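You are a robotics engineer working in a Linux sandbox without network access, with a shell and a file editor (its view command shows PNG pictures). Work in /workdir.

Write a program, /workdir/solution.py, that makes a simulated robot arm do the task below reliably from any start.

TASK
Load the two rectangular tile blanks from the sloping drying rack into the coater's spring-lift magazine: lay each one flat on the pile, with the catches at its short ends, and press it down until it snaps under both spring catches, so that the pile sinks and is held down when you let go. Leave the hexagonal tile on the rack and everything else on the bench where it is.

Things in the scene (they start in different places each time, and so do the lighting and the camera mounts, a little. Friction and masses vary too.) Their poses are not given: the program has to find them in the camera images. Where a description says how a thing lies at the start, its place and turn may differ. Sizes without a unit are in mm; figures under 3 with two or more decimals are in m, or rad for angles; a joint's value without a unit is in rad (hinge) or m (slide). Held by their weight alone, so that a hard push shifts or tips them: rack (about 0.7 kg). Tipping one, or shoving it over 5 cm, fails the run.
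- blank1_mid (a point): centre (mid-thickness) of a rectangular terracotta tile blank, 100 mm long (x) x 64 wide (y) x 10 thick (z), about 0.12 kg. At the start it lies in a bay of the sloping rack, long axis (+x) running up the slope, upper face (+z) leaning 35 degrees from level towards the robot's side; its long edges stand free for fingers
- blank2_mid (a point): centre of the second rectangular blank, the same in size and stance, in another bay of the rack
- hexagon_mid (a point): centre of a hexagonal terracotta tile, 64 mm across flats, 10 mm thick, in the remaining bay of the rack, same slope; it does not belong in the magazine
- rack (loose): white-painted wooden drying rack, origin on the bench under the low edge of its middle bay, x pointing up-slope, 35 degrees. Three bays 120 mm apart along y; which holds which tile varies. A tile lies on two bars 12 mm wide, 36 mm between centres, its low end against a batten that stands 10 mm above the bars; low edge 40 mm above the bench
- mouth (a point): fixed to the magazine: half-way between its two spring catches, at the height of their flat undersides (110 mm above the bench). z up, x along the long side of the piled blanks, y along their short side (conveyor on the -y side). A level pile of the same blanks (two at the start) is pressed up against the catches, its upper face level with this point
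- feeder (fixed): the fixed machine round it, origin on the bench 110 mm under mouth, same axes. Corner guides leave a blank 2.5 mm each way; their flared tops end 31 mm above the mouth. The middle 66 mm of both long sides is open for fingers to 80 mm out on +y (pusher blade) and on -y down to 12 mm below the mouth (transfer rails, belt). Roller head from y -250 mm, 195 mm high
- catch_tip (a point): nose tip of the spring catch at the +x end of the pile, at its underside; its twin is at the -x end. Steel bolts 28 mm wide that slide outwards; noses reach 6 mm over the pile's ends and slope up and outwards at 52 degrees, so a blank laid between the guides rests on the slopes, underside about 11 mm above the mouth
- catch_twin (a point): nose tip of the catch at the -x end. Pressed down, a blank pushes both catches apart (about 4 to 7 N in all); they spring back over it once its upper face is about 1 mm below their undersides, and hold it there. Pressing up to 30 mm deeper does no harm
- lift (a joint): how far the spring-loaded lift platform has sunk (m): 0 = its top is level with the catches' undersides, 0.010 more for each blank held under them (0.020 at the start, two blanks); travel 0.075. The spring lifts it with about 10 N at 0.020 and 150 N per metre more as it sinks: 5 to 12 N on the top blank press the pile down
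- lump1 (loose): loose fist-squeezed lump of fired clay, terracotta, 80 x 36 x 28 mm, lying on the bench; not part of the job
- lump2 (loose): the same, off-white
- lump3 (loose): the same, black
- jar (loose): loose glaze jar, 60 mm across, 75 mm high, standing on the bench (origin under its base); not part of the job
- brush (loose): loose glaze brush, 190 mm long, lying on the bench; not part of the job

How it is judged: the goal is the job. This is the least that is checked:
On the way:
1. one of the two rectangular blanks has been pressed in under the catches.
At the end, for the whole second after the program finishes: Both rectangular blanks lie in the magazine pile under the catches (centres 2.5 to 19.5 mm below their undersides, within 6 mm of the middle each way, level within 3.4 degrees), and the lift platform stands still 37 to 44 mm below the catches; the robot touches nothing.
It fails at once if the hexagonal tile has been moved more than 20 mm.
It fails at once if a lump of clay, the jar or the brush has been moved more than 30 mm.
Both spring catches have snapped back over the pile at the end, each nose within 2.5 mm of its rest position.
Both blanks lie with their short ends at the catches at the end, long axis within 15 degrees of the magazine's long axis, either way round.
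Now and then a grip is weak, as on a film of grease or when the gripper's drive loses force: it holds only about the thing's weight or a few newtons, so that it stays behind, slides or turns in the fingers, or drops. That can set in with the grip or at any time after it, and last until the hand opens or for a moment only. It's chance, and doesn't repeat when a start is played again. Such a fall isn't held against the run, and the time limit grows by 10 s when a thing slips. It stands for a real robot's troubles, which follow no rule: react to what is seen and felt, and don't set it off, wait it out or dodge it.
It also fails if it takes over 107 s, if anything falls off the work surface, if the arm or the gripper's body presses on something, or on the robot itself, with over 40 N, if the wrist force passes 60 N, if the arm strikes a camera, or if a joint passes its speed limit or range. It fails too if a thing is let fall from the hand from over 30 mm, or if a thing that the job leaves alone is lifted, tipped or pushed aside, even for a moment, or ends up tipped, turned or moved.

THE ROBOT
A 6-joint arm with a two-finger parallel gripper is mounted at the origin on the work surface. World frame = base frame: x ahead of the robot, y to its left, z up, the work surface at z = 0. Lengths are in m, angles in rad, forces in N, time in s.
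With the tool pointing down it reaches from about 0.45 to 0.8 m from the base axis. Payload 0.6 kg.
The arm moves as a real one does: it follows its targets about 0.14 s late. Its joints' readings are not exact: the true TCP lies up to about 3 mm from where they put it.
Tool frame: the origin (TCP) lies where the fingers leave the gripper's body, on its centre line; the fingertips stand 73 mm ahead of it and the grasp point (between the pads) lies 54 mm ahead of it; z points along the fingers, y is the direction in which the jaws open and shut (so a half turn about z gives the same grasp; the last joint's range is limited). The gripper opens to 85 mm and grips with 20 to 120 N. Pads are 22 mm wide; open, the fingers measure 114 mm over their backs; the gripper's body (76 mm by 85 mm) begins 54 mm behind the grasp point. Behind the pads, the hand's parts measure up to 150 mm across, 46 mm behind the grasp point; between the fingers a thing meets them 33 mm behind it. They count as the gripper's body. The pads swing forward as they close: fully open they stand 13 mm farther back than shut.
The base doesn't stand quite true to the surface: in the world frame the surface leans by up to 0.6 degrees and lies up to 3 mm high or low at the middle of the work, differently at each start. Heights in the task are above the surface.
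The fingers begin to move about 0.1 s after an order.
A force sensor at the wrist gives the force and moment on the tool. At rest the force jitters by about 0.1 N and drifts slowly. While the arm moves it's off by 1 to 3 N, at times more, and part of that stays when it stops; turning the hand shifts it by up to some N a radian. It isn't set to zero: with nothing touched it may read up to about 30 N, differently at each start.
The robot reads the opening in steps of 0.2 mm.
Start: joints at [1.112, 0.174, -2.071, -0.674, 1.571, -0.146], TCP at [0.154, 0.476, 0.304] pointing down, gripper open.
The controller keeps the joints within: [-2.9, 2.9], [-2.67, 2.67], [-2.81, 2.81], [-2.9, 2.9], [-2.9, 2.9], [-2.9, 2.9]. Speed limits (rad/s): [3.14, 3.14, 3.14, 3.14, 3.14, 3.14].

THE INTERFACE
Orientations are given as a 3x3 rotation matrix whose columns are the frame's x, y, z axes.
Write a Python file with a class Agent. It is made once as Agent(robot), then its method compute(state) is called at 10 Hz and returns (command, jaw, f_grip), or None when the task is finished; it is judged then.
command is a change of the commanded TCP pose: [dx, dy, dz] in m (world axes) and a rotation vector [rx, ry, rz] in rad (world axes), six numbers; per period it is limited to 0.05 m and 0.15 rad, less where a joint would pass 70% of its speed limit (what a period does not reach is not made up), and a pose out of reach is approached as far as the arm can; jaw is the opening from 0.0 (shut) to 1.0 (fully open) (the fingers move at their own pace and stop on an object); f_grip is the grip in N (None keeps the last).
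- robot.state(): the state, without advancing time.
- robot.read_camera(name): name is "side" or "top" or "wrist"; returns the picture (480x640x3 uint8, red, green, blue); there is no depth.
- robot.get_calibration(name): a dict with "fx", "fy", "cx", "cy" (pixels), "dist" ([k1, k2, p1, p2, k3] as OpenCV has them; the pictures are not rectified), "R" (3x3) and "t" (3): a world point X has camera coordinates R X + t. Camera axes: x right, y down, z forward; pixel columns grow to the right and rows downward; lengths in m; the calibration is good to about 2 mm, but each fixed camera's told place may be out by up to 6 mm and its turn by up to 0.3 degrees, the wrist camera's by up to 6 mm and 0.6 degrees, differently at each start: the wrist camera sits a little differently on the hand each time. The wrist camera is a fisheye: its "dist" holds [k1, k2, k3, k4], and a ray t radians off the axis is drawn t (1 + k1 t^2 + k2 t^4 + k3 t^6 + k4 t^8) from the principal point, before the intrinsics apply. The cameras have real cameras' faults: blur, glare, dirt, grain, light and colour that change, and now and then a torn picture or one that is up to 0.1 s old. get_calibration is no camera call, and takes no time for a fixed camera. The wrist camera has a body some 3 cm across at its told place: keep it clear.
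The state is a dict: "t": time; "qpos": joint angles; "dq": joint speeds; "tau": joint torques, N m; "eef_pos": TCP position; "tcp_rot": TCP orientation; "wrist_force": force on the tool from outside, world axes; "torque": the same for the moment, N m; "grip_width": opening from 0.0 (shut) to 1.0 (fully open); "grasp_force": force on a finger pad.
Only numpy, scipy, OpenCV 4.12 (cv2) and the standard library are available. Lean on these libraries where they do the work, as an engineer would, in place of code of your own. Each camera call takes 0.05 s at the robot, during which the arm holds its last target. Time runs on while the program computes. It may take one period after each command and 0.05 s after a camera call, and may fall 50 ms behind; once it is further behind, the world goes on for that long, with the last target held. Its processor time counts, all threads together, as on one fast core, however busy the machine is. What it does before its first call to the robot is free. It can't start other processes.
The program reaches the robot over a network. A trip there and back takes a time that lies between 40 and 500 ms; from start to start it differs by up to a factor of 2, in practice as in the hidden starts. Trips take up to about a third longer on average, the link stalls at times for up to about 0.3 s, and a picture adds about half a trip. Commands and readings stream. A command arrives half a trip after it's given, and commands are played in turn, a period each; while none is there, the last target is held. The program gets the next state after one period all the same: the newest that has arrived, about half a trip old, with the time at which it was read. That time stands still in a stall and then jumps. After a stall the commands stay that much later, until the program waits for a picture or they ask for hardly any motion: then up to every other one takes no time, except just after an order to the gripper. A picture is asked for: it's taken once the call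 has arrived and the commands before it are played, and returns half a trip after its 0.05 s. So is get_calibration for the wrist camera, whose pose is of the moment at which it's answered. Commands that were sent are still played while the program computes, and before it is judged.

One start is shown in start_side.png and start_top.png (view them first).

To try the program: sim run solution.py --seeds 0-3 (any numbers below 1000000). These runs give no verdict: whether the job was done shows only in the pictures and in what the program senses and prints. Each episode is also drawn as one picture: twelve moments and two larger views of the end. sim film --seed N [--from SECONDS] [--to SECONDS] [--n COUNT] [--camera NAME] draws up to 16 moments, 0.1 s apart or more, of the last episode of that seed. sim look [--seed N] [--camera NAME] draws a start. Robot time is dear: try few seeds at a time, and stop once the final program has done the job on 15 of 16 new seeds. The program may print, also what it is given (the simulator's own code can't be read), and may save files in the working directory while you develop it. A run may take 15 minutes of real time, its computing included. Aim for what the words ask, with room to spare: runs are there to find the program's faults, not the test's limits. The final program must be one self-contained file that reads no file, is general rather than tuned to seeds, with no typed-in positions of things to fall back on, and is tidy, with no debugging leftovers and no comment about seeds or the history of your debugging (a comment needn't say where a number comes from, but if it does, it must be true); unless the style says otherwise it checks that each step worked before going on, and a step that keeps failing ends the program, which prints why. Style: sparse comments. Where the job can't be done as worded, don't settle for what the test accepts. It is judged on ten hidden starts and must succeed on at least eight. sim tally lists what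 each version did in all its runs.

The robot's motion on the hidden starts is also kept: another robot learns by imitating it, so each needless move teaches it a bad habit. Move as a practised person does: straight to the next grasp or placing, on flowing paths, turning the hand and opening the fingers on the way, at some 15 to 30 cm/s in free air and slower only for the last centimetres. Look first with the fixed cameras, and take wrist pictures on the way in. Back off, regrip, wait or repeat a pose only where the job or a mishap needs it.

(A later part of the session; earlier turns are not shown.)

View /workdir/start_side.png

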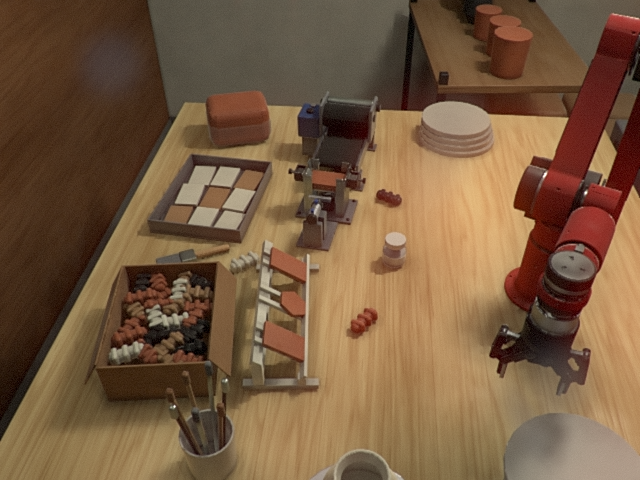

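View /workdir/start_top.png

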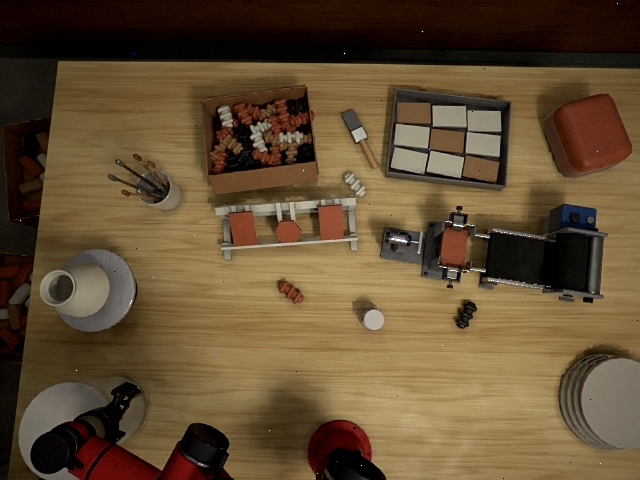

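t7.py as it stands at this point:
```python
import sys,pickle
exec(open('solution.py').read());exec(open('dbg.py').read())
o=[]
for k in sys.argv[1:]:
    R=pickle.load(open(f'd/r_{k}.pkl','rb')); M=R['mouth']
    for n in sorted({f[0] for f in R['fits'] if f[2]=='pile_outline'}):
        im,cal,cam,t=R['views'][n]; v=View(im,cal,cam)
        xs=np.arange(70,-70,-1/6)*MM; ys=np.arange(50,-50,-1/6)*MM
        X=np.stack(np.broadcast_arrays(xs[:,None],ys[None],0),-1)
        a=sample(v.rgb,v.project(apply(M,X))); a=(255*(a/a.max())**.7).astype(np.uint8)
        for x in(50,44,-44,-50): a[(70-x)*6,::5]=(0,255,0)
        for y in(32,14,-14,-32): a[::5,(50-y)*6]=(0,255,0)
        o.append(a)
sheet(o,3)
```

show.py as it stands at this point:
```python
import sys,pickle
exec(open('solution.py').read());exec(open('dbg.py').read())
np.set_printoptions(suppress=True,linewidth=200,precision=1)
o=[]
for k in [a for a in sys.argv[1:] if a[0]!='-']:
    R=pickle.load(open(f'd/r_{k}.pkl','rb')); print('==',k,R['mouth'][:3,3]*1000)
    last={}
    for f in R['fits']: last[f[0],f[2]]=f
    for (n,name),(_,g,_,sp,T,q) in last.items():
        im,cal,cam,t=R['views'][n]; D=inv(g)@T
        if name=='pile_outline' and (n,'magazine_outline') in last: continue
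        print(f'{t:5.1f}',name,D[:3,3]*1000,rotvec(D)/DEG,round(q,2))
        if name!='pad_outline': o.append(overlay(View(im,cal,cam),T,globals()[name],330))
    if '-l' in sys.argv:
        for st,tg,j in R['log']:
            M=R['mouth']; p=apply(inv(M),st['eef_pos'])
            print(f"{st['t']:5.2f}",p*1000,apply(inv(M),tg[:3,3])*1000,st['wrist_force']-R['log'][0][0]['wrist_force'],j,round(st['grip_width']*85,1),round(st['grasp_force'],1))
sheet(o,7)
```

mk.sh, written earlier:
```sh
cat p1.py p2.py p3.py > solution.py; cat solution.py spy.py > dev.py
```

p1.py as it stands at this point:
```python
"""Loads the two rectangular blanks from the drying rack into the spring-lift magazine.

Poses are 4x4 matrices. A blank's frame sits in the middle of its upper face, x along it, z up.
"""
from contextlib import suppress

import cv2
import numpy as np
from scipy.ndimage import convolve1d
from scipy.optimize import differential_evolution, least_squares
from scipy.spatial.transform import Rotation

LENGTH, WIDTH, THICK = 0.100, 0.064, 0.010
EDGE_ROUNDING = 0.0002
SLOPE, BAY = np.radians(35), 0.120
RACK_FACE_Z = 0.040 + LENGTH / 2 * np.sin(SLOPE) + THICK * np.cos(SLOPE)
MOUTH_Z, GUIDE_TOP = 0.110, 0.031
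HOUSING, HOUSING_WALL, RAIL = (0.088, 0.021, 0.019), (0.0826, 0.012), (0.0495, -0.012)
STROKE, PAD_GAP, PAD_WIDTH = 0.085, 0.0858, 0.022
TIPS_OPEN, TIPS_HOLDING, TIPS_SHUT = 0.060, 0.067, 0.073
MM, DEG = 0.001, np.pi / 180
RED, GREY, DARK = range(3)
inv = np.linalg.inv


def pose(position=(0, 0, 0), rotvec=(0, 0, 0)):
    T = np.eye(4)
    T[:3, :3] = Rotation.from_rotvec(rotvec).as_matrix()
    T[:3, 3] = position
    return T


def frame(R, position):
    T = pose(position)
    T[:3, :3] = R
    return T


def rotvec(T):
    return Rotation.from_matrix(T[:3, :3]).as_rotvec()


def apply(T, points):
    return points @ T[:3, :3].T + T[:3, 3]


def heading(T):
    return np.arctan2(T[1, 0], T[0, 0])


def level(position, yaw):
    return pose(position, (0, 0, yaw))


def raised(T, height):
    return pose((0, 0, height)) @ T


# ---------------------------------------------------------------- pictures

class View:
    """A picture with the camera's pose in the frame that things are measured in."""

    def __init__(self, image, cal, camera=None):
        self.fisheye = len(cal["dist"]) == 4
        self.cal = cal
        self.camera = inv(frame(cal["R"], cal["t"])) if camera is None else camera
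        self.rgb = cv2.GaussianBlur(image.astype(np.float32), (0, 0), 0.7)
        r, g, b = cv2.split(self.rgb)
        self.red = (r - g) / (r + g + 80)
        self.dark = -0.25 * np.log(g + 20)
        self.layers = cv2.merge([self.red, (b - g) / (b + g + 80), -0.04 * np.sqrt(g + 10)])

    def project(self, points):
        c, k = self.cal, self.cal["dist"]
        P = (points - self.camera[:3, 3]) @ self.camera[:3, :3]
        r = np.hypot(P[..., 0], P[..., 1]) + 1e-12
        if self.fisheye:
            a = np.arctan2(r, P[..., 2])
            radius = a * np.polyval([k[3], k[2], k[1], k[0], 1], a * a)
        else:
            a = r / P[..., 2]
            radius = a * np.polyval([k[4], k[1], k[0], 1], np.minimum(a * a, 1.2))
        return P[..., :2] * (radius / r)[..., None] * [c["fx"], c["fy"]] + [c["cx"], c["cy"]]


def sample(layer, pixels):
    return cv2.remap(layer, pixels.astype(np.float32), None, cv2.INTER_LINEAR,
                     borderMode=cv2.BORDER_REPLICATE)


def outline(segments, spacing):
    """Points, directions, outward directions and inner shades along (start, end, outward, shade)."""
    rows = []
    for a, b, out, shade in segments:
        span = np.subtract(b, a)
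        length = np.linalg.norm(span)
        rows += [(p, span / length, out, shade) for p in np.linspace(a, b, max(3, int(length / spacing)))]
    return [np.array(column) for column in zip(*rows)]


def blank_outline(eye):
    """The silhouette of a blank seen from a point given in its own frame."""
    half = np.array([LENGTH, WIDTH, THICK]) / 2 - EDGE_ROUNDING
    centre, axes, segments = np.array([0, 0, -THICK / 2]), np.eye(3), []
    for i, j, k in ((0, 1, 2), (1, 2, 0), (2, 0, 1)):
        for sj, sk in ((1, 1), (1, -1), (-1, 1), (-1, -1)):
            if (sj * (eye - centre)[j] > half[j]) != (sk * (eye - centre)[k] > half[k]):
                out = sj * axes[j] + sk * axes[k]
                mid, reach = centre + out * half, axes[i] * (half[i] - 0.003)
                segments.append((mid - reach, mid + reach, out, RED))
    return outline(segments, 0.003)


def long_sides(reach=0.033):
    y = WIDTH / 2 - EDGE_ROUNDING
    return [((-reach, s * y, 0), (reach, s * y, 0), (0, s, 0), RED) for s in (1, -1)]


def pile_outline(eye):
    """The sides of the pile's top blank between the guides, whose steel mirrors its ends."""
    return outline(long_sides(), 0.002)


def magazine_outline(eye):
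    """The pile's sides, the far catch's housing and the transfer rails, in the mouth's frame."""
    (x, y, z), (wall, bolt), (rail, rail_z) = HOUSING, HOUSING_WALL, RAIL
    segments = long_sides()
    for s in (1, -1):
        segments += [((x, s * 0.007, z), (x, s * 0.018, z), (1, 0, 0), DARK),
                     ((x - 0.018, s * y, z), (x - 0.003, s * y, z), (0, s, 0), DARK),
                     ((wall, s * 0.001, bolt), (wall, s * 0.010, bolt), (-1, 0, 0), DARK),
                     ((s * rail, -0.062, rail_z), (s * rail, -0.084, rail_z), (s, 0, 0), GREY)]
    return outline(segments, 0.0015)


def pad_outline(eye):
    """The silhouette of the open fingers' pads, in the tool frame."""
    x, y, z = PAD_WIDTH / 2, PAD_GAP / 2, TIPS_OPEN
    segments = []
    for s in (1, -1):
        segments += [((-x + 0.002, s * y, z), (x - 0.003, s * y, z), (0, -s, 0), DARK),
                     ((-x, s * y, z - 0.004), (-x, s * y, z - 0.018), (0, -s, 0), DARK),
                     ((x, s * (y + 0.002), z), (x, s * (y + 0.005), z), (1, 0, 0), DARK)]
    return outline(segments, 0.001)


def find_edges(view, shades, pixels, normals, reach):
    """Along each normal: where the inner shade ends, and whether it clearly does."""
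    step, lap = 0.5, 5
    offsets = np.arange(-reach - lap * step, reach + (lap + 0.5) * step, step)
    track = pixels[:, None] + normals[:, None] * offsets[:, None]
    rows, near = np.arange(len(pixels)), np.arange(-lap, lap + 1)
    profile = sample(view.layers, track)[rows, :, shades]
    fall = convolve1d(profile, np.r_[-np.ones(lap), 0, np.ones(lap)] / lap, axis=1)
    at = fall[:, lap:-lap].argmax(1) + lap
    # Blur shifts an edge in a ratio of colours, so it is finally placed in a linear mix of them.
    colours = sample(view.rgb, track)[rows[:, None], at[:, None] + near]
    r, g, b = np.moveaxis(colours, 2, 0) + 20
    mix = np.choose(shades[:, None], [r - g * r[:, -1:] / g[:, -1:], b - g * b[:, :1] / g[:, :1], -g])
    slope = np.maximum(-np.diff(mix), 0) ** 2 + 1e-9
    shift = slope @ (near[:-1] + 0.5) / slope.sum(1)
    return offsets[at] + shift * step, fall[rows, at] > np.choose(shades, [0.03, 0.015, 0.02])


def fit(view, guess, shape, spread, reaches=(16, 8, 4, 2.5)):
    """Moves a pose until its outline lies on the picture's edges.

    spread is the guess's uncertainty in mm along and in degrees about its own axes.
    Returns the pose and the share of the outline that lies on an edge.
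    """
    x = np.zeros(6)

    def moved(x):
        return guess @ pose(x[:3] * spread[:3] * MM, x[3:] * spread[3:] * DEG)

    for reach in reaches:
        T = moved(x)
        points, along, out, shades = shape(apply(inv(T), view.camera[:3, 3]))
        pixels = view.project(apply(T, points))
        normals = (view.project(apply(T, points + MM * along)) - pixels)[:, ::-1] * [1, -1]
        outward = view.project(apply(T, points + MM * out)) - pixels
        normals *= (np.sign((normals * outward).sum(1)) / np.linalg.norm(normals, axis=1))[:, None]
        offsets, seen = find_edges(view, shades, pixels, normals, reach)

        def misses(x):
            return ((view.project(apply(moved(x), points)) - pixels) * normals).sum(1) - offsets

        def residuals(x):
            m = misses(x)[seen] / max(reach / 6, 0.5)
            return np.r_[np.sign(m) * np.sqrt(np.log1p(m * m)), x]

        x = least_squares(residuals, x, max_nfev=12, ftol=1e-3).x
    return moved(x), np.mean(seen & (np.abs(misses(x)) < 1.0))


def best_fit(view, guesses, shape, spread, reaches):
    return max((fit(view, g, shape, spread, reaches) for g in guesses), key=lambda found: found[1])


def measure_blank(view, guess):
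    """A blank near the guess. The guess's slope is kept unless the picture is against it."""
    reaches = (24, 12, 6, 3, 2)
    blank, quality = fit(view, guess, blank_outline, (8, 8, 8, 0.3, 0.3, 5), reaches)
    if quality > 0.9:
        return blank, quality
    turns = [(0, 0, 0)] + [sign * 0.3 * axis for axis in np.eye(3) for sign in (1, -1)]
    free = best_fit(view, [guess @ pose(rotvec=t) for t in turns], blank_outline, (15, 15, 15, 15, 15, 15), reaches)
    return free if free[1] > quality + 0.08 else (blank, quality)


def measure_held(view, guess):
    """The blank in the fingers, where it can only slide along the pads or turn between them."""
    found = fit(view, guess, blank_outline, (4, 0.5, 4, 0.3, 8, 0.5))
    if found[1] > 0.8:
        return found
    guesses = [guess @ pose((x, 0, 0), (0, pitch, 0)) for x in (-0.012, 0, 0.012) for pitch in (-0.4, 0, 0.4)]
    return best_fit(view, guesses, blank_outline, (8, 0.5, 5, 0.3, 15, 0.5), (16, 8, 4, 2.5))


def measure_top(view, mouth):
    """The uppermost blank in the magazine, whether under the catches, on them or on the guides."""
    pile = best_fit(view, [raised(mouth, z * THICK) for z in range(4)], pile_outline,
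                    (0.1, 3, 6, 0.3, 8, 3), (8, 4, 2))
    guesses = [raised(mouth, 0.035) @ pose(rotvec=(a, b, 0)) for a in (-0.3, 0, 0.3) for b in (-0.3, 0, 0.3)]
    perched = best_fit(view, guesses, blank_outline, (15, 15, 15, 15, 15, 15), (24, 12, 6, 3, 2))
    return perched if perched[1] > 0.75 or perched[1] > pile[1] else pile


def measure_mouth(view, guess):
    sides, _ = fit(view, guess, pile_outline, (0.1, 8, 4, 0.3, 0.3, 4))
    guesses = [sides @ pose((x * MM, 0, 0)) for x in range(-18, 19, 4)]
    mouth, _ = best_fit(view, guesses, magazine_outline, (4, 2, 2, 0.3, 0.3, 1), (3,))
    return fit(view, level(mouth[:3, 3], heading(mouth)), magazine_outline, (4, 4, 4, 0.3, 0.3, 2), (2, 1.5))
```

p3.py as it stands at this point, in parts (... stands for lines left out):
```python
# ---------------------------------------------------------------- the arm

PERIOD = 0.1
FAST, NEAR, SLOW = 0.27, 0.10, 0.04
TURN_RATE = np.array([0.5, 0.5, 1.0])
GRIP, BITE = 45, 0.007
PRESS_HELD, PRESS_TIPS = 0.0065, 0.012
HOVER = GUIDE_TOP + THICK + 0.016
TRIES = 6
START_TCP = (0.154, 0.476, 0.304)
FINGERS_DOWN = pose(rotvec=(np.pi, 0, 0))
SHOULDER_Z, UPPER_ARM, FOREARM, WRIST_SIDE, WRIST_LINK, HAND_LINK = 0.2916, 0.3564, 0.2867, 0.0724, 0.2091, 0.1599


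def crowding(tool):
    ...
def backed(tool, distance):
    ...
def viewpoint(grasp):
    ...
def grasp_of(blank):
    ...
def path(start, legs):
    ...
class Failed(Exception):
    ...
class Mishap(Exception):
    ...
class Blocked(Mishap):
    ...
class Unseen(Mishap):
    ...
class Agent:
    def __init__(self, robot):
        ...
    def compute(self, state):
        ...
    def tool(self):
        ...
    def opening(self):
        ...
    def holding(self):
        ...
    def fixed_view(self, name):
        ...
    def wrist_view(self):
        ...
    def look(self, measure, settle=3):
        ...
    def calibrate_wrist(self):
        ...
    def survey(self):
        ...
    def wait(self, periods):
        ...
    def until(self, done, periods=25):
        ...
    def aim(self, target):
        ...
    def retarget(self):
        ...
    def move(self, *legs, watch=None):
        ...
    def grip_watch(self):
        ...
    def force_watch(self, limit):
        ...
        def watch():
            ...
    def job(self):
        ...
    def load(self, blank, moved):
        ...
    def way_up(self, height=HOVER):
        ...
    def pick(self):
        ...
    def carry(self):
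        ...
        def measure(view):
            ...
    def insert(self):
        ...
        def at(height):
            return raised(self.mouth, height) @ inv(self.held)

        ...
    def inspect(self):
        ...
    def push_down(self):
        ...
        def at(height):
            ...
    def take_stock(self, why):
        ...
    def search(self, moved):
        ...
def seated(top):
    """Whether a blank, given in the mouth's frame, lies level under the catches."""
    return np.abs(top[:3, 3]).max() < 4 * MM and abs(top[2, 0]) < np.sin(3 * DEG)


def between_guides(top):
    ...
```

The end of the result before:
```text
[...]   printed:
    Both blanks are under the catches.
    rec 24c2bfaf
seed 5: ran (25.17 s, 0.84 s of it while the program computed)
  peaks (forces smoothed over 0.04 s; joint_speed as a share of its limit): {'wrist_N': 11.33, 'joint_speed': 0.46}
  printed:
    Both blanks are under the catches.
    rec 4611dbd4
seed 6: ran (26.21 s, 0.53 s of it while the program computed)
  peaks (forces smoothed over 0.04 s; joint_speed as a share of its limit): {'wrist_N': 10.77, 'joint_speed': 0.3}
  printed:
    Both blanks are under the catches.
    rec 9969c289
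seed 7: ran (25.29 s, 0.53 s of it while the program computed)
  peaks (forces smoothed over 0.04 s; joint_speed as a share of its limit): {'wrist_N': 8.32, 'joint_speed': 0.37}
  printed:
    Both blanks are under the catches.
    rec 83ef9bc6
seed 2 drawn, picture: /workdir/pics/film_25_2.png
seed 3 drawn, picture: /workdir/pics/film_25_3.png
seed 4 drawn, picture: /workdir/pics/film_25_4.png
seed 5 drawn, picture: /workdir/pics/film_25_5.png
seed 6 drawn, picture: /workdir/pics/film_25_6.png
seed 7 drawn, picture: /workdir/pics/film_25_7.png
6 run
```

```bash
cd /workdir; K="8d931cf8 f90b1981 24c2bfaf 4611dbd4 9969c289 83ef9bc6"; python3 t5.py $K; python3 t7.py $K; python3 -c "
import cv2;a=cv2.imread('pics/w.png');h=840
cv2.imwrite('pics/z.png',np.vstack([a[i*h+40:i*h+300] for i in range(6)])) if (np:=__import__('numpy')) else 0"; python3 show.py $K
```

View /workdir/pics/z.png

View /workdir/pics/w.png

```text
8d931cf8
 far 0.3 [ 0. -0. -0.] [ 0.  -0.1 -0. ] 0.8950617283950617
 far 3 [-0.2 -0.  -0.1] [ 0.  -0.5  0. ] 0.9074074074074074
 near [-0.8 -1.1 -2.5] [-0.1 -0.6  0.6] 0.9029126213592233
 near [-0.9 -1.4 -1.7] [-0.4 -0.4  0.9] 0.9174757281553398
  F [[ -0.3   0.1   0.3   0.1 -10.3  -4.5  -7.7 -15.1 -14.6 -12.7 -11.6 -12.5 -11.9 -12.1 -12. ]
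 [  0.7   0.9   1.2   1.    1.5   1.4   0.9   2.1   1.3   1.5   1.8   1.6   1.3   1.8   1.5]
 [ -1.3  -1.2  -1.8  -1.    7.1   2.    4.8  11.7  12.4  10.2   9.9  10.4   9.7  10.3  10.4]]
  F [[ -0.    0.6  -0.1  -0.3  -7.   -4.2  -6.9 -12.8 -10.5 -11.3 -10.3 -10.8  -9.3 -10.6 -10.6]
 [  0.2   0.    1.    0.6   1.4   1.1   0.4   2.    0.3   1.    0.8   0.8   0.9   0.8   1. ]
 [  0.1   0.3   0.3  -0.3   5.    3.6   5.5  12.1   8.5  11.4  11.5  11.6  10.6  11.1  11.2]]
f90b1981
 far 0.3 [-0. -0.  0.] [ 0.  -0.1  0. ] 0.8950617283950617
 far 3 [-0.1 -0.  -0. ] [ 0.1 -0.2  0. ] 0.8950617283950617
 near [-1.  -1.2 -0.3] [-0.5 -0.9  0.9] 0.912621359223301
 near [-0.9 -1.4 -0.6] [-1.1 -1.1  1. ] 0.9271844660194175
  F [[-0.5 -1.2 -0.4 -1.4 -1.7 -5.1 -3.7 -8.5 -5.2 -8.4 -9.  -9.4 -8.3 -8.3 -8.8]
 [ 0.8  0.3  0.5  0.5  0.9  0.5  0.6  1.2  0.1  1.   1.4  1.7  1.3  1.7  1.4]
 [-0.8 -0.2 -0.8 -0.2 -0.9  2.8  3.   8.   6.   8.2  9.5  9.3  9.   9.1  9.2]]
  F [[ -1.3  -1.1  -0.7  -4.5  -2.5  -6.5  -5.1 -10.7  -8.9 -11.1 -11.5 -10.5 -10.5 -10.4 -10.3]
 [  1.    0.2   0.5   1.1   0.3   1.    1.1   1.6   2.4   2.1   2.4   2.2   2.2   1.9   2.1]
 [  0.1   0.5   0.7   3.2   0.4   4.7   4.9   9.2  12.4  10.6  10.7  11.1  10.4  10.4  10.8]]
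24c2bfaf
 far 0.3 [-0.  0.  0.] [-0.  -0.2 -0. ] 0.9259259259259259
 far 3 [-1.2  0.  -0. ] [-0.8 -2.   0.1] 0.9074074074074074
 near [ 0.2 -1.2 -0.1] [-0.2 -0.3  0.7] 0.8980582524271845
 near [ 0.1 -0.5 -0.9] [-0.1 -0.5  0.3] 0.912621359223301
  F [[  0.4   1.1   0.7   0.2  -0.8  -6.   -4.6  -5.1 -10.2 -10.7 -11.6 -11.6 -11.1 -11.5 -11.5]
 [ -0.3  -0.3   0.2   0.4   0.6   0.4   0.6  -0.2   1.5   0.8   0.3   0.8   0.2   0.3   0.2]
 [ -0.4  -0.1  -0.    1.4   0.9   5.6   5.    3.8  10.8  10.4  10.8  11.4  11.2  11.5  11.5]]
  F [[-0.5 -1.  -0.5 -0.4 -0.  -4.6 -3.5 -3.8 -9.9 -8.4 -9.8 -9.6 -8.7 -9.1 -9.2]
 [ 0.3  0.3  0.1  0.5  0.5  0.6  0.5  0.2  0.9  0.7  0.3  1.1  0.5  0.8  0.5]
 [-0.4 -0.6 -0.1 -0.  -0.4  4.2  3.3  3.7 11.   8.9 10.9 11.1 10.  10.2 10.1]]
4611dbd4
 far 0.3 [-0. -0.  0.] [-0.  -0.2 -0. ] 0.9629629629629629
 far 3 [-0.6  0.  -0.1] [-0.2 -1.2  0.1] 0.9567901234567902
 near [-0.  -1.4 -1.3] [-0.1 -0.2  1. ] 0.8543689320388349
 near [ 0.1 -1.2 -2.2] [-1.2 -0.5  0.6] 0.883495145631068
  F [[ 0.5  0.2  0.  -0.1 -1.2 -2.3 -2.5 -2.2 -5.6 -4.8 -4.7 -4.2 -4.4 -5.1 -5.1]
 [ 0.6  0.6  0.8  0.3  1.1  0.2  0.6  0.4  2.5  1.3  1.5  1.2  1.8  1.6  1.9]
 [-0.2 -0.7 -0.8 -0.8  1.3  2.9  3.5  4.8 11.4  9.3  8.9  9.2  9.9  9.6  9.8]]
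  F [[ 0.6  0.6  0.6  0.6 -0.  -3.3 -3.1 -0.7 -2.5 -3.8 -4.4 -4.5 -4.2 -4.7 -5. ]
 [ 0.2  1.1  1.8  0.6  0.6  1.   0.3  0.8  2.   1.8  2.8  2.6  2.6  2.6  2.5]
 [ 1.4  1.3  0.9  0.3  1.   5.   5.9  2.4  8.6 10.  11.  10.7 10.2 10.3 10.4]]
9969c289
 far 0.3 [ 0. -0. -0.] [ 0.1 -0.2  0. ] 0.9382716049382716
 far 3 [-0.3 -0.  -0.1] [ 0.2 -0.6  0.1] 0.9506172839506173
 near [ 0.4 -1.3  0.8] [-0.9 -0.1  0.4] 0.941747572815534
 near [ 0.2 -1.2 -0.2] [-1.5 -0.4  0.4] 0.912621359223301
  F [[ 0.2 -0.2 -0.6 -0.   0.  -1.8 -4.8 -2.3 -2.7 -1.8 -2.8 -2.2 -3.2 -3.5 -3.6]
 [ 0.   0.3  0.4  0.   0.4  0.5  0.6 -0.4  0.7  0.8  0.7  0.3  0.8  0.9  1. ]
 [ 0.3  0.9  1.   0.9  0.6  5.   8.5  5.   8.3  8.9  9.6  9.1  9.2  9.7  9.6]]
  F [[-0.1 -0.3  0.2  0.2  0.2 -2.3 -6.4 -4.3 -5.6 -5.  -5.2 -4.7 -5.7 -5.5 -5.9]
 [-0.7 -0.4 -0.8 -0.2 -0.4  0.5  0.2 -0.6  1.1  0.3  0.1  0.7  0.7  1.1  1. ]
 [-0.  -0.9 -1.3 -0.8 -0.8  2.6  8.1  5.7  9.2  8.9  8.8  8.3  9.2  9.2  9.6]]
83ef9bc6
 far 0.3 [ 0. -0. -0.] [-0.2 -0.   0. ] 0.8950617283950617
 far 3 [-0.4  0.1  0. ] [-1.3 -0.1 -0.2] 0.9197530864197531
 near [ 0.1 -0.7 -0.8] [-0.7 -0.6  0.4] 0.9757281553398058
 near [ 0.  -0.9 -0.3] [-0.4 -0.3  0.6] 0.9660194174757282
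  F [[-0.6 -0.8 -0.3 -0.5 -1.1 -3.2 -1.1 -2.4 -2.5 -3.4 -3.2 -3.6 -3.6 -3.6 -2.9]
 [ 0.8  0.7  0.6  0.7  0.9  0.8  1.2  1.1  1.7  1.   1.2  2.   2.   2.   1.4]
 [-0.1  0.6  0.4  1.   0.5  3.5  5.4  7.4  6.2  8.5  9.2  9.   9.   9.   9.4]]
  F [[ 0.   0.1 -0.7 -0.2  0.  -2.2 -0.8  0.6 -2.5 -2.2 -2.6 -1.7 -2.1 -2.4 -2.4]
 [ 0.4  1.   0.6  0.7  1.1  0.4  0.8 -0.4  0.9  1.1  1.1  0.8  1.3  1.5  1.5]
 [-0.8 -0.8 -0.5 -0.8 -0.7  2.7  6.2  2.8  7.8  8.1  8.2  8.   7.9  8.4  8.3]]
== 8d931cf8 [ 538.1 -280.3  108.4]
  0.0 pad_outline [-4.2  1.4  0.8] [-0.  -0.   0.4] 0.91
  3.9 blank_outline [-6.2  3.   3.8] [ 0.2 -0.5  1. ] 1.0
  8.6 blank_outline [-0.2  0.1 -0.1] [ 0.2 -0.   0. ] 0.98
  8.6 magazine_outline [0.7 0.  0. ] [ 0.  -0.1 -0. ] 0.9
 11.9 pile_outline [ 0.  -1.2 -2.3] [-0.   0.1  0.2] 0.97
 14.6 blank_outline [-6.9  3.8  4.4] [ 0.2 -0.5  1. ] 1.0
 18.9 blank_outline [ 0.1  0.1 -0.1] [ 0.1  0.1 -0.1] 0.97
 22.3 pile_outline [ 0.  -1.4 -1.3] [-0.   0.1  0.2] 0.95
== f90b1981 [ 556.5 -269.1  106.8]
  0.0 pad_outline [ 0.8  0.7 -2.7] [ 0.  -0.  -0.1] 0.91
  3.8 blank_outline [-3.9  4.5  0.4] [ 0.  -0.4 -0.1] 1.0
  8.5 blank_outline [ 0.   0.  -0.6] [ 0.1 -0.6  0. ] 0.97
  8.5 magazine_outline [ 0.  0. -0.] [ 0.  -0.1  0. ] 0.9
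 11.8 pile_outline [ 0.  -1.3 -0.2] [-0.  -1.6  0.2] 0.94
 14.4 blank_outline [-8.3  5.9  0.4] [ 0.1 -0.3 -0.1] 1.0
 18.6 blank_outline [1.8 0.1 0.6] [ 0.2 -0.5 -0. ] 0.97
 21.7 pile_outline [ 0.  -1.6 -0.9] [-0.  -1.3  0.2] 0.94
== 24c2bfaf [ 531.1 -174.4  112.7]
  0.0 pad_outline [1.5 0.6 4.6] [ 0.  -0.  -0.5] 0.91
  3.6 blank_outline [-0.8 -4.3  3.8] [-0.1 -0.3 -1.3] 1.0
  8.5 blank_outline [-10.4   0.4  -7.7] [  0.1 -26.2  -0.9] 0.59
  8.5 magazine_outline [-0.  0.  0.] [-0.  -0.2 -0. ] 0.93
 12.1 pile_outline [ 0.  -1.2 -0.1] [-0.   1.2  0.7] 0.91
 14.8 blank_outline [-6.4 -4.5  5.7] [ 0.  -0.4 -1.2] 1.0
 19.0 blank_outline [-10.2  -0.2  -5.4] [  0.1 -26.   -0.3] 0.77
 22.4 pile_outline [-0.  -0.6 -0.9] [-0.   1.4  0.5] 0.98
== 4611dbd4 [ 437.  -346.9  107.2]
  0.0 pad_outline [4.5 2.  2.7] [-0.  -0.   0.3] 0.91
  3.7 blank_outline [-0.5  1.   3. ] [ 0.  -0.6 -0.9] 0.97
  9.1 blank_outline [-10.4  -0.1  -7.6] [  0.1 -27.2   0.2] 0.67
  9.1 magazine_outline [0. 0. 0.] [-0.  -0.2 -0. ] 0.96
 12.5 pile_outline [ 0.  -1.3 -0.8] [-0.   1.4  0.4] 0.92
 15.3 blank_outline [-5.4  1.4  2.2] [ 0.1 -0.5 -0.8] 1.0
 19.2 blank_outline [-10.3   0.   -6.4] [  0.  -27.6  -0.1] 0.69
 22.6 pile_outline [ 0.  -1.4 -2.3] [-0.   0.1  0.3] 0.91
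== 9969c289 [ 546.9 -355.3  111.4]
  0.0 pad_outline [ 0.2  2.3 -4.4] [ 0.  -0.  -0.2] 0.91
  3.5 blank_outline [-0.3  1.8  5.7] [ 0.2 -0.3  0.3] 1.0
  9.0 blank_outline [-0.3  0.  -1.5] [0.2 1.  0.2] 0.9
  9.0 magazine_outline [-0.  0. -0.] [ 0.1 -0.2 -0. ] 0.94
 12.2 pile_outline [-0.  -1.4  0.7] [-0.   0.5 -0. ] 0.95
 15.8 blank_outline [-1.2  1.8  4. ] [ 0.2 -0.2  0.4] 1.0
 20.3 blank_outline [ 0.7  0.  -0.4] [0.1 1.4 0.1] 0.9
 23.6 pile_outline [-0.  -1.4 -0.4] [-0.   1.  -0.1] 0.94
== 83ef9bc6 [ 518.7 -302.   108.4]
  0.0 pad_outline [ 0.2 -1.1 -1.5] [ 0.  -0.  -0.2] 0.91
  3.2 blank_outline [-2.3 -0.4  6.2] [ 0.2 -0.3  1.2] 1.0
  8.5 blank_outline [-0.   0.2 -1.3] [ 0.3 -0.7 -0.1] 0.91
  8.5 magazine_outline [ 0.4 -0.  -0. ] [-0.2 -0.   0. ] 0.9
 11.7 pile_outline [-0.  -0.9 -1. ] [-0.   0.4 -0. ] 1.0
 15.2 blank_outline [-2.  -0.3  5.6] [ 0.3 -0.3  1.5] 1.0
 19.5 blank_outline [ 0.7  0.1 -0.4] [ 0.2 -1.  -0.2] 0.87
 22.7 pile_outline [-0.  -1.  -0.3] [-0.   0.4 -0. ] 0.97
```

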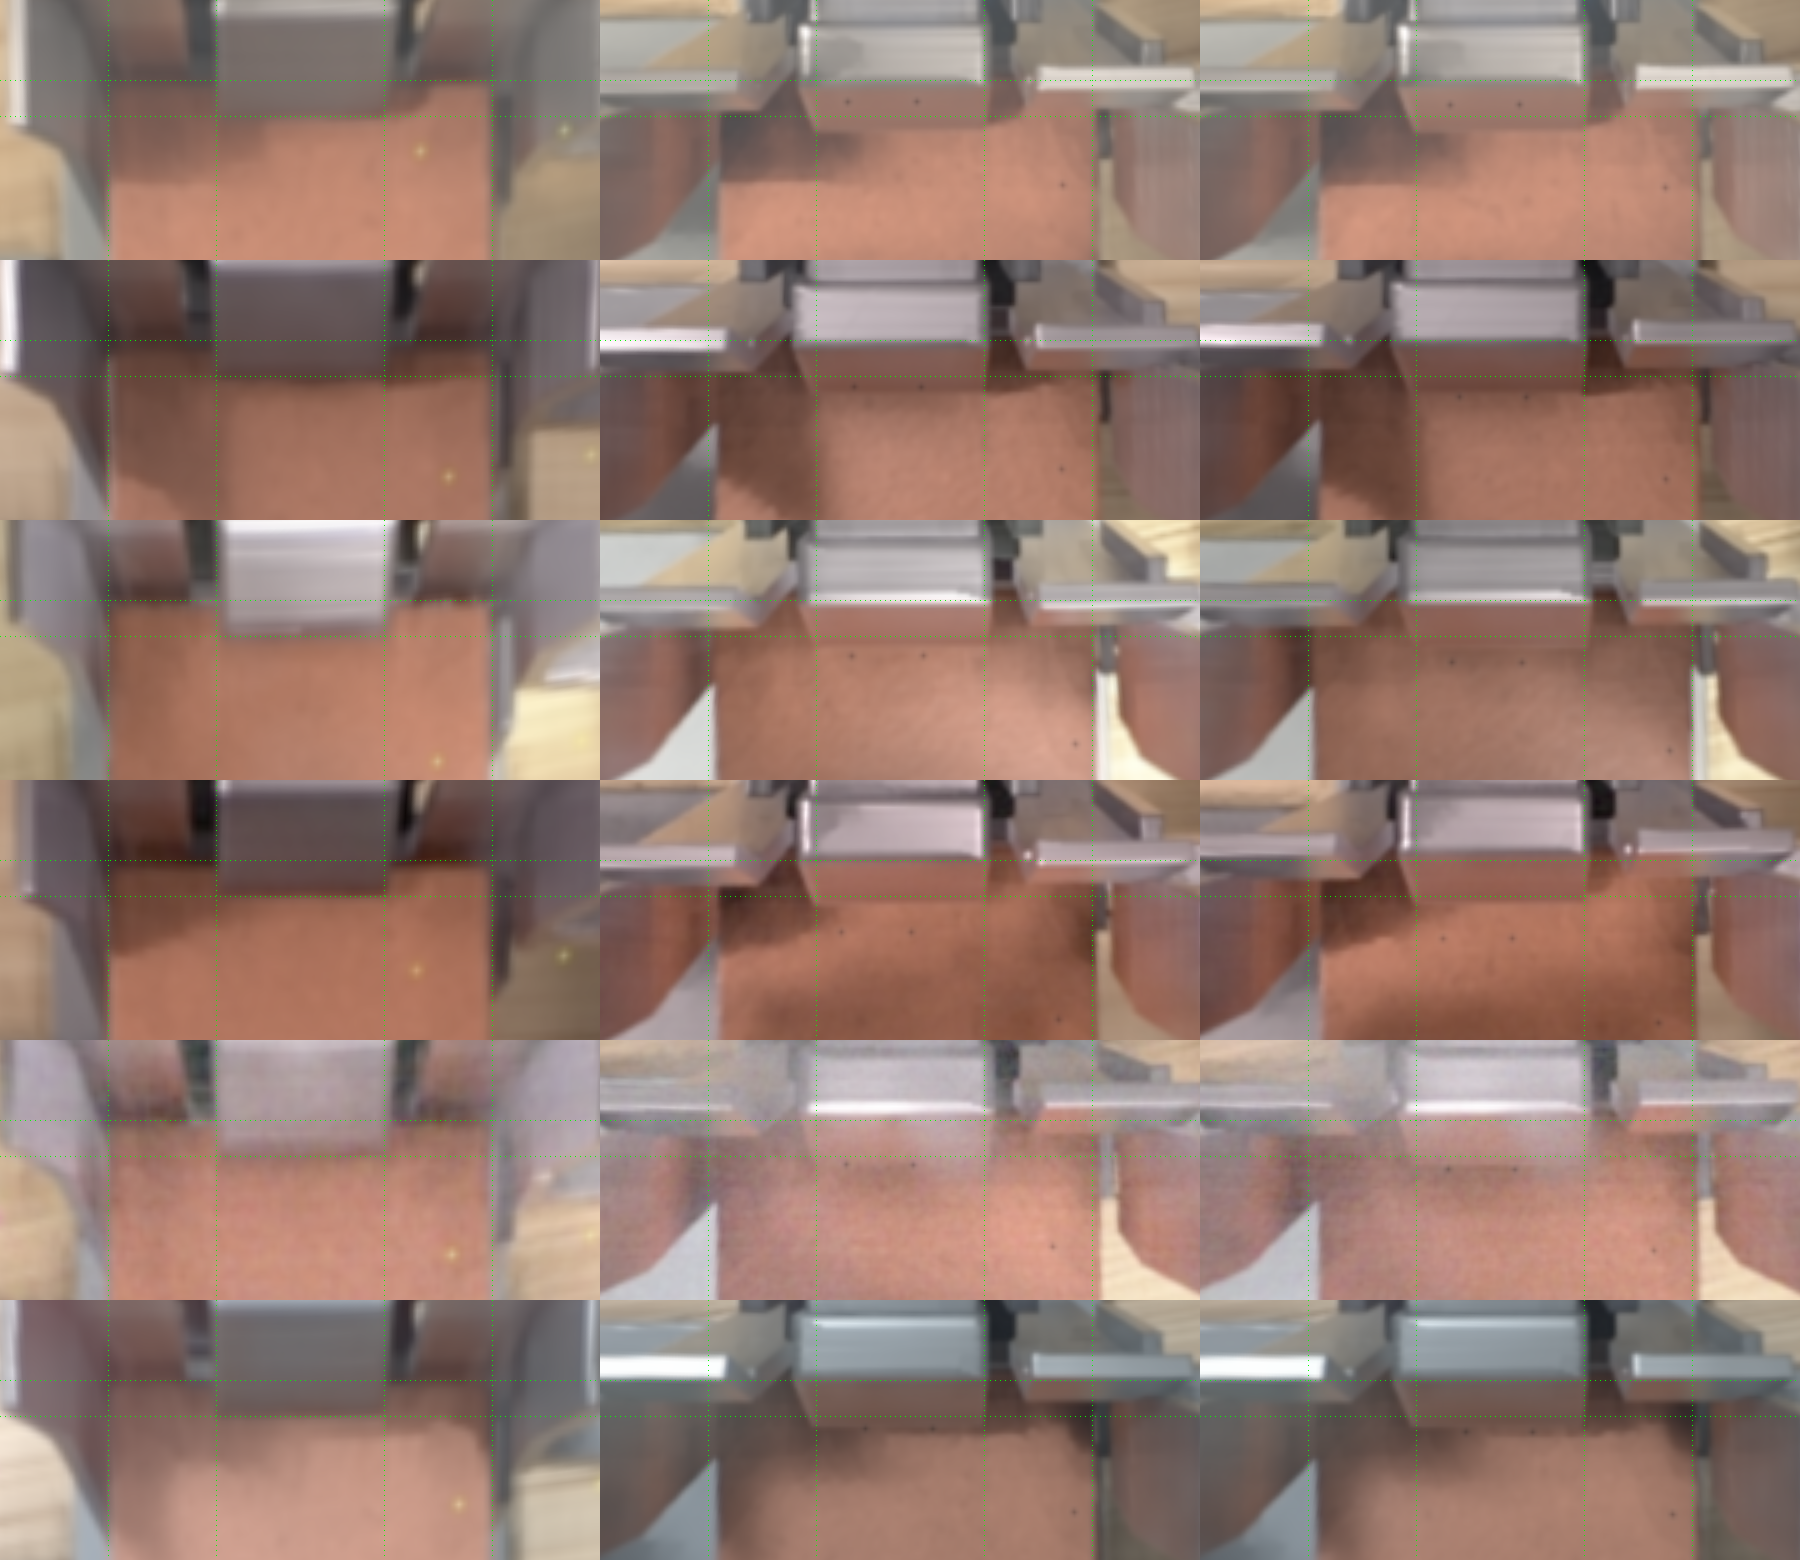

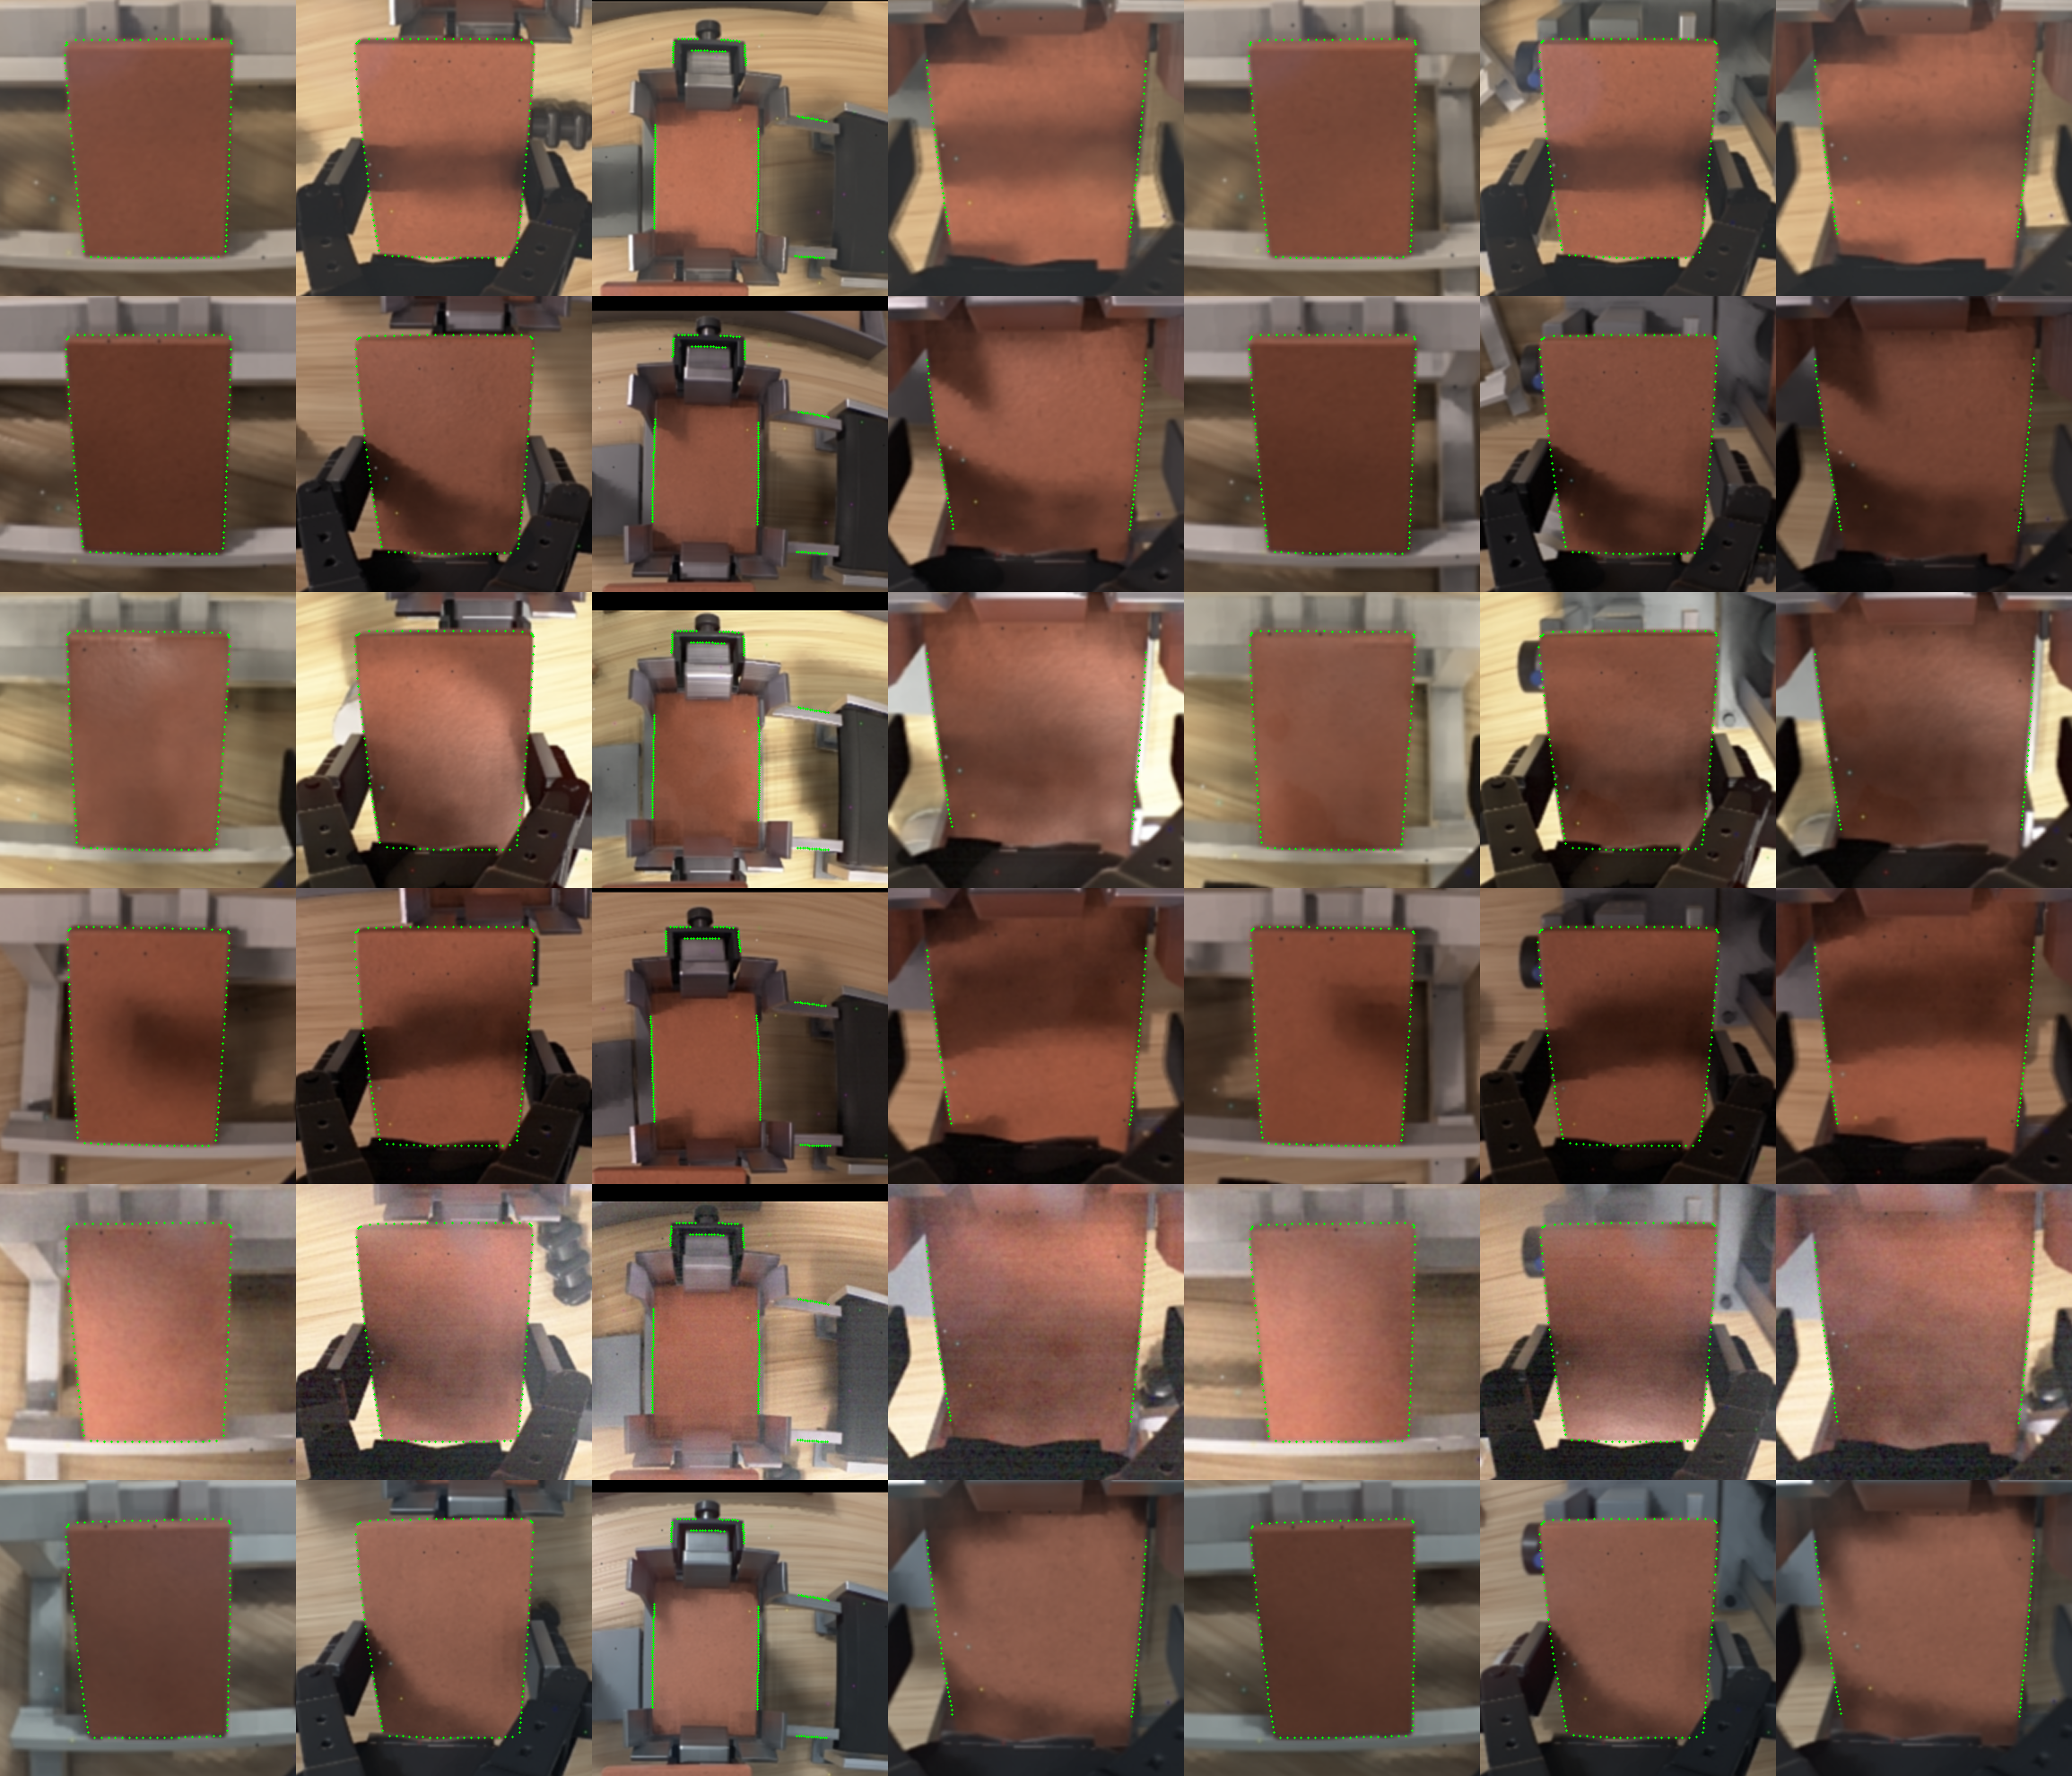

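```bash
cd /workdir; python3 - <<'E'
s=open('p1.py').read()
s=s.replace('''def long_sides(reach=0.033):
    y = WIDTH / 2 - EDGE_ROUNDING
''','''def held_outline(eye):
    """A blank's silhouette without its near end, which the hand hides."""
    columns = blank_outline(eye)
    return [column[columns[0][:, 0] > -0.035] for column in columns]


def long_sides():
    reach, y = 0.033, WIDTH / 2 - EDGE_ROUNDING
''')
a=s.index('    found = fit(view, guess, blank_outline, (4, 0.5'); b=s.index('def measure_top')
s=s[:a]+'''    blank, quality = fit(view, guess, held_outline, (4, 0.5, 4, 0.3, 8, 0.5))
    if quality > 0.8:
        return blank, quality
    guesses = [guess @ pose((x, 0, 0), (0, pitch, 0)) for x in (-0.012, 0, 0.012) for pitch in (-0.4, 0, 0.4)]
    slid = best_fit(view, guesses, held_outline, (8, 0.5, 5, 0.3, 15, 0.5), (16, 8, 4, 2.5))
    return slid if slid[1] > quality + 0.08 else (blank, quality)


'''+s[b:]
open('p1.py','w').write(s)
s=open('p3.py').read()
s=s.replace("PRESS_HELD, PRESS_TIPS = 0.0065, 0.012\n","PRESS_HELD, PRESS_TIPS = 0.007, 0.012\nPRESS_TRIM = (-0.0022, 0.0008)  # a pressed blank ends up a little outwards of where it is aimed\n")
s=s.replace("return raised(self.mouth, height) @ inv(self.held)","return self.mouth @ pose((*PRESS_TRIM, height)) @ inv(self.held)")
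s=s.replace("return np.abs(top[:3, 3]).max() < 4 * MM and abs","return np.abs(top[:2, 3]).max() < 5 * MM and -5 * MM < top[2, 3] < 3 * MM and abs")
open('p3.py','w').write(s)
E
cat > fault.py <<'E'

_A2=Agent
class Agent(_A2):
    fi=0; left=0; cnt=0
    def compute(s,st):
        c=super().compute(st)
        if c is None: return c
        if s.held is not None and not s.left and s.fi<len(FAULTS) and s.cnt>=0:
            kind,val,first=FAULTS[s.fi]
            B=s.target@s.held; M=inv(s.mouth)@B
            s.cnt+=1
            if (first or np.linalg.norm(s.blank[:2,3]-s.blanks[1][:2,3])<.03) and (kind=='n' and s.cnt>=val or kind=='y' and M[1,3]<val or kind=='z' and abs(M[1,3])<.01 and abs(M[0,3])<.03 and M[2,3]<val):
                s.left=4 if kind!='z' or val>.03 else 12; s.fi+=1; print('inject',kind,val,round(st['t'],1))
        if s.held is None: s.cnt=0
        if s.left:
            s.left-=1
            return c[0],max(c[1],0.79),c[2]
        return c
Agent.held=None
E
sh mk.sh
mkf(){ (cat dev.py; echo "FAULTS=$2"; cat fault.py) > $1; }
mkf fa.py "[('n',1,True),('z',0.02,False)]"; mkf fb.py "[('y',0.33,True),('z',0.055,False)]"
sim run fa.py --seeds 8-9; sim run fb.py --seeds 10-11
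```

```text
seed 8: ran (41.53 s, 0.89 s of it while the program computed)
  peaks (forces smoothed over 0.04 s; joint_speed as a share of its limit): {'wrist_N': 8.6, 'joint_speed': 0.43}
  printed:
    /workdir/fa.py:414: RuntimeWarning: invalid value encountered in divide
      ticks = np.arange(-1, count + 3) * times[-1] / count
    inject n 1 5.7
    Mishap: the blank slipped out of the fingers
    Mishap: the blank slipped out of the fingers
    Mishap: the blank slipped out of the fingers
    inject z 0.02 31.4
    The blank is not under the catches yet.
    Both blanks are under the catches.
    rec bdf718cc
seed 9: ran (35.1 s, 0.93 s of it while the program computed)
  peaks (forces smoothed over 0.04 s; joint_speed as a share of its limit): {'wrist_N': 8.99, 'joint_speed': 0.46}
  printed:
    /workdir/fa.py:414: RuntimeWarning: invalid value encountered in divide
      ticks = np.arange(-1, count + 3) * times[-1] / count
    inject n 1 5.7
    Mishap: the blank slipped out of the fingers
    inject z 0.02 24.6
    The blank is not under the catches yet.
    Both blanks are under the catches.
    rec 480e0166
seed 8 drawn, picture: /workdir/pics/film_27_8.png
seed 9 drawn, picture: /workdir/pics/film_27_9.png
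2 run
seed 10: stopped at 15.90 s: the force at the wrist passed 60 N (15.9 s, 0.55 s of it while the program computed)
  peaks (forces smoothed over 0.04 s; joint_speed as a share of its limit): {'wrist_N': 61.17, 'joint_speed': 0.43}
  printed:
    inject y 0.33 6.8
    Mishap: the blank slipped out of the fingers
    Mishap: the hand met something
seed 11: ran (50.88 s, 2.78 s of it while the program computed)
  peaks (forces smoothed over 0.04 s; joint_speed as a share of its limit): {'wrist_N': 17.2, 'joint_speed': 0.35}
  printed:
    inject y 0.33 7.5
    Mishap: the blank slipped out of the fingers
    Mishap: the blank is not where it was expected
    Mishap: the blank is not where it was expected
    Mishap: the blank is not where it was expected
    Mishap: the fingers have no firm hold of the blank
    Mishap: the blank is not where it was expected
    Stopped: a blank was not loaded in 6 tries
    rec 4686e18a
seed 10 drawn, picture: /workdir/pics/film_29_10.png
seed 11 drawn, picture: /workdir/pics/film_29_11.png
2 run
```

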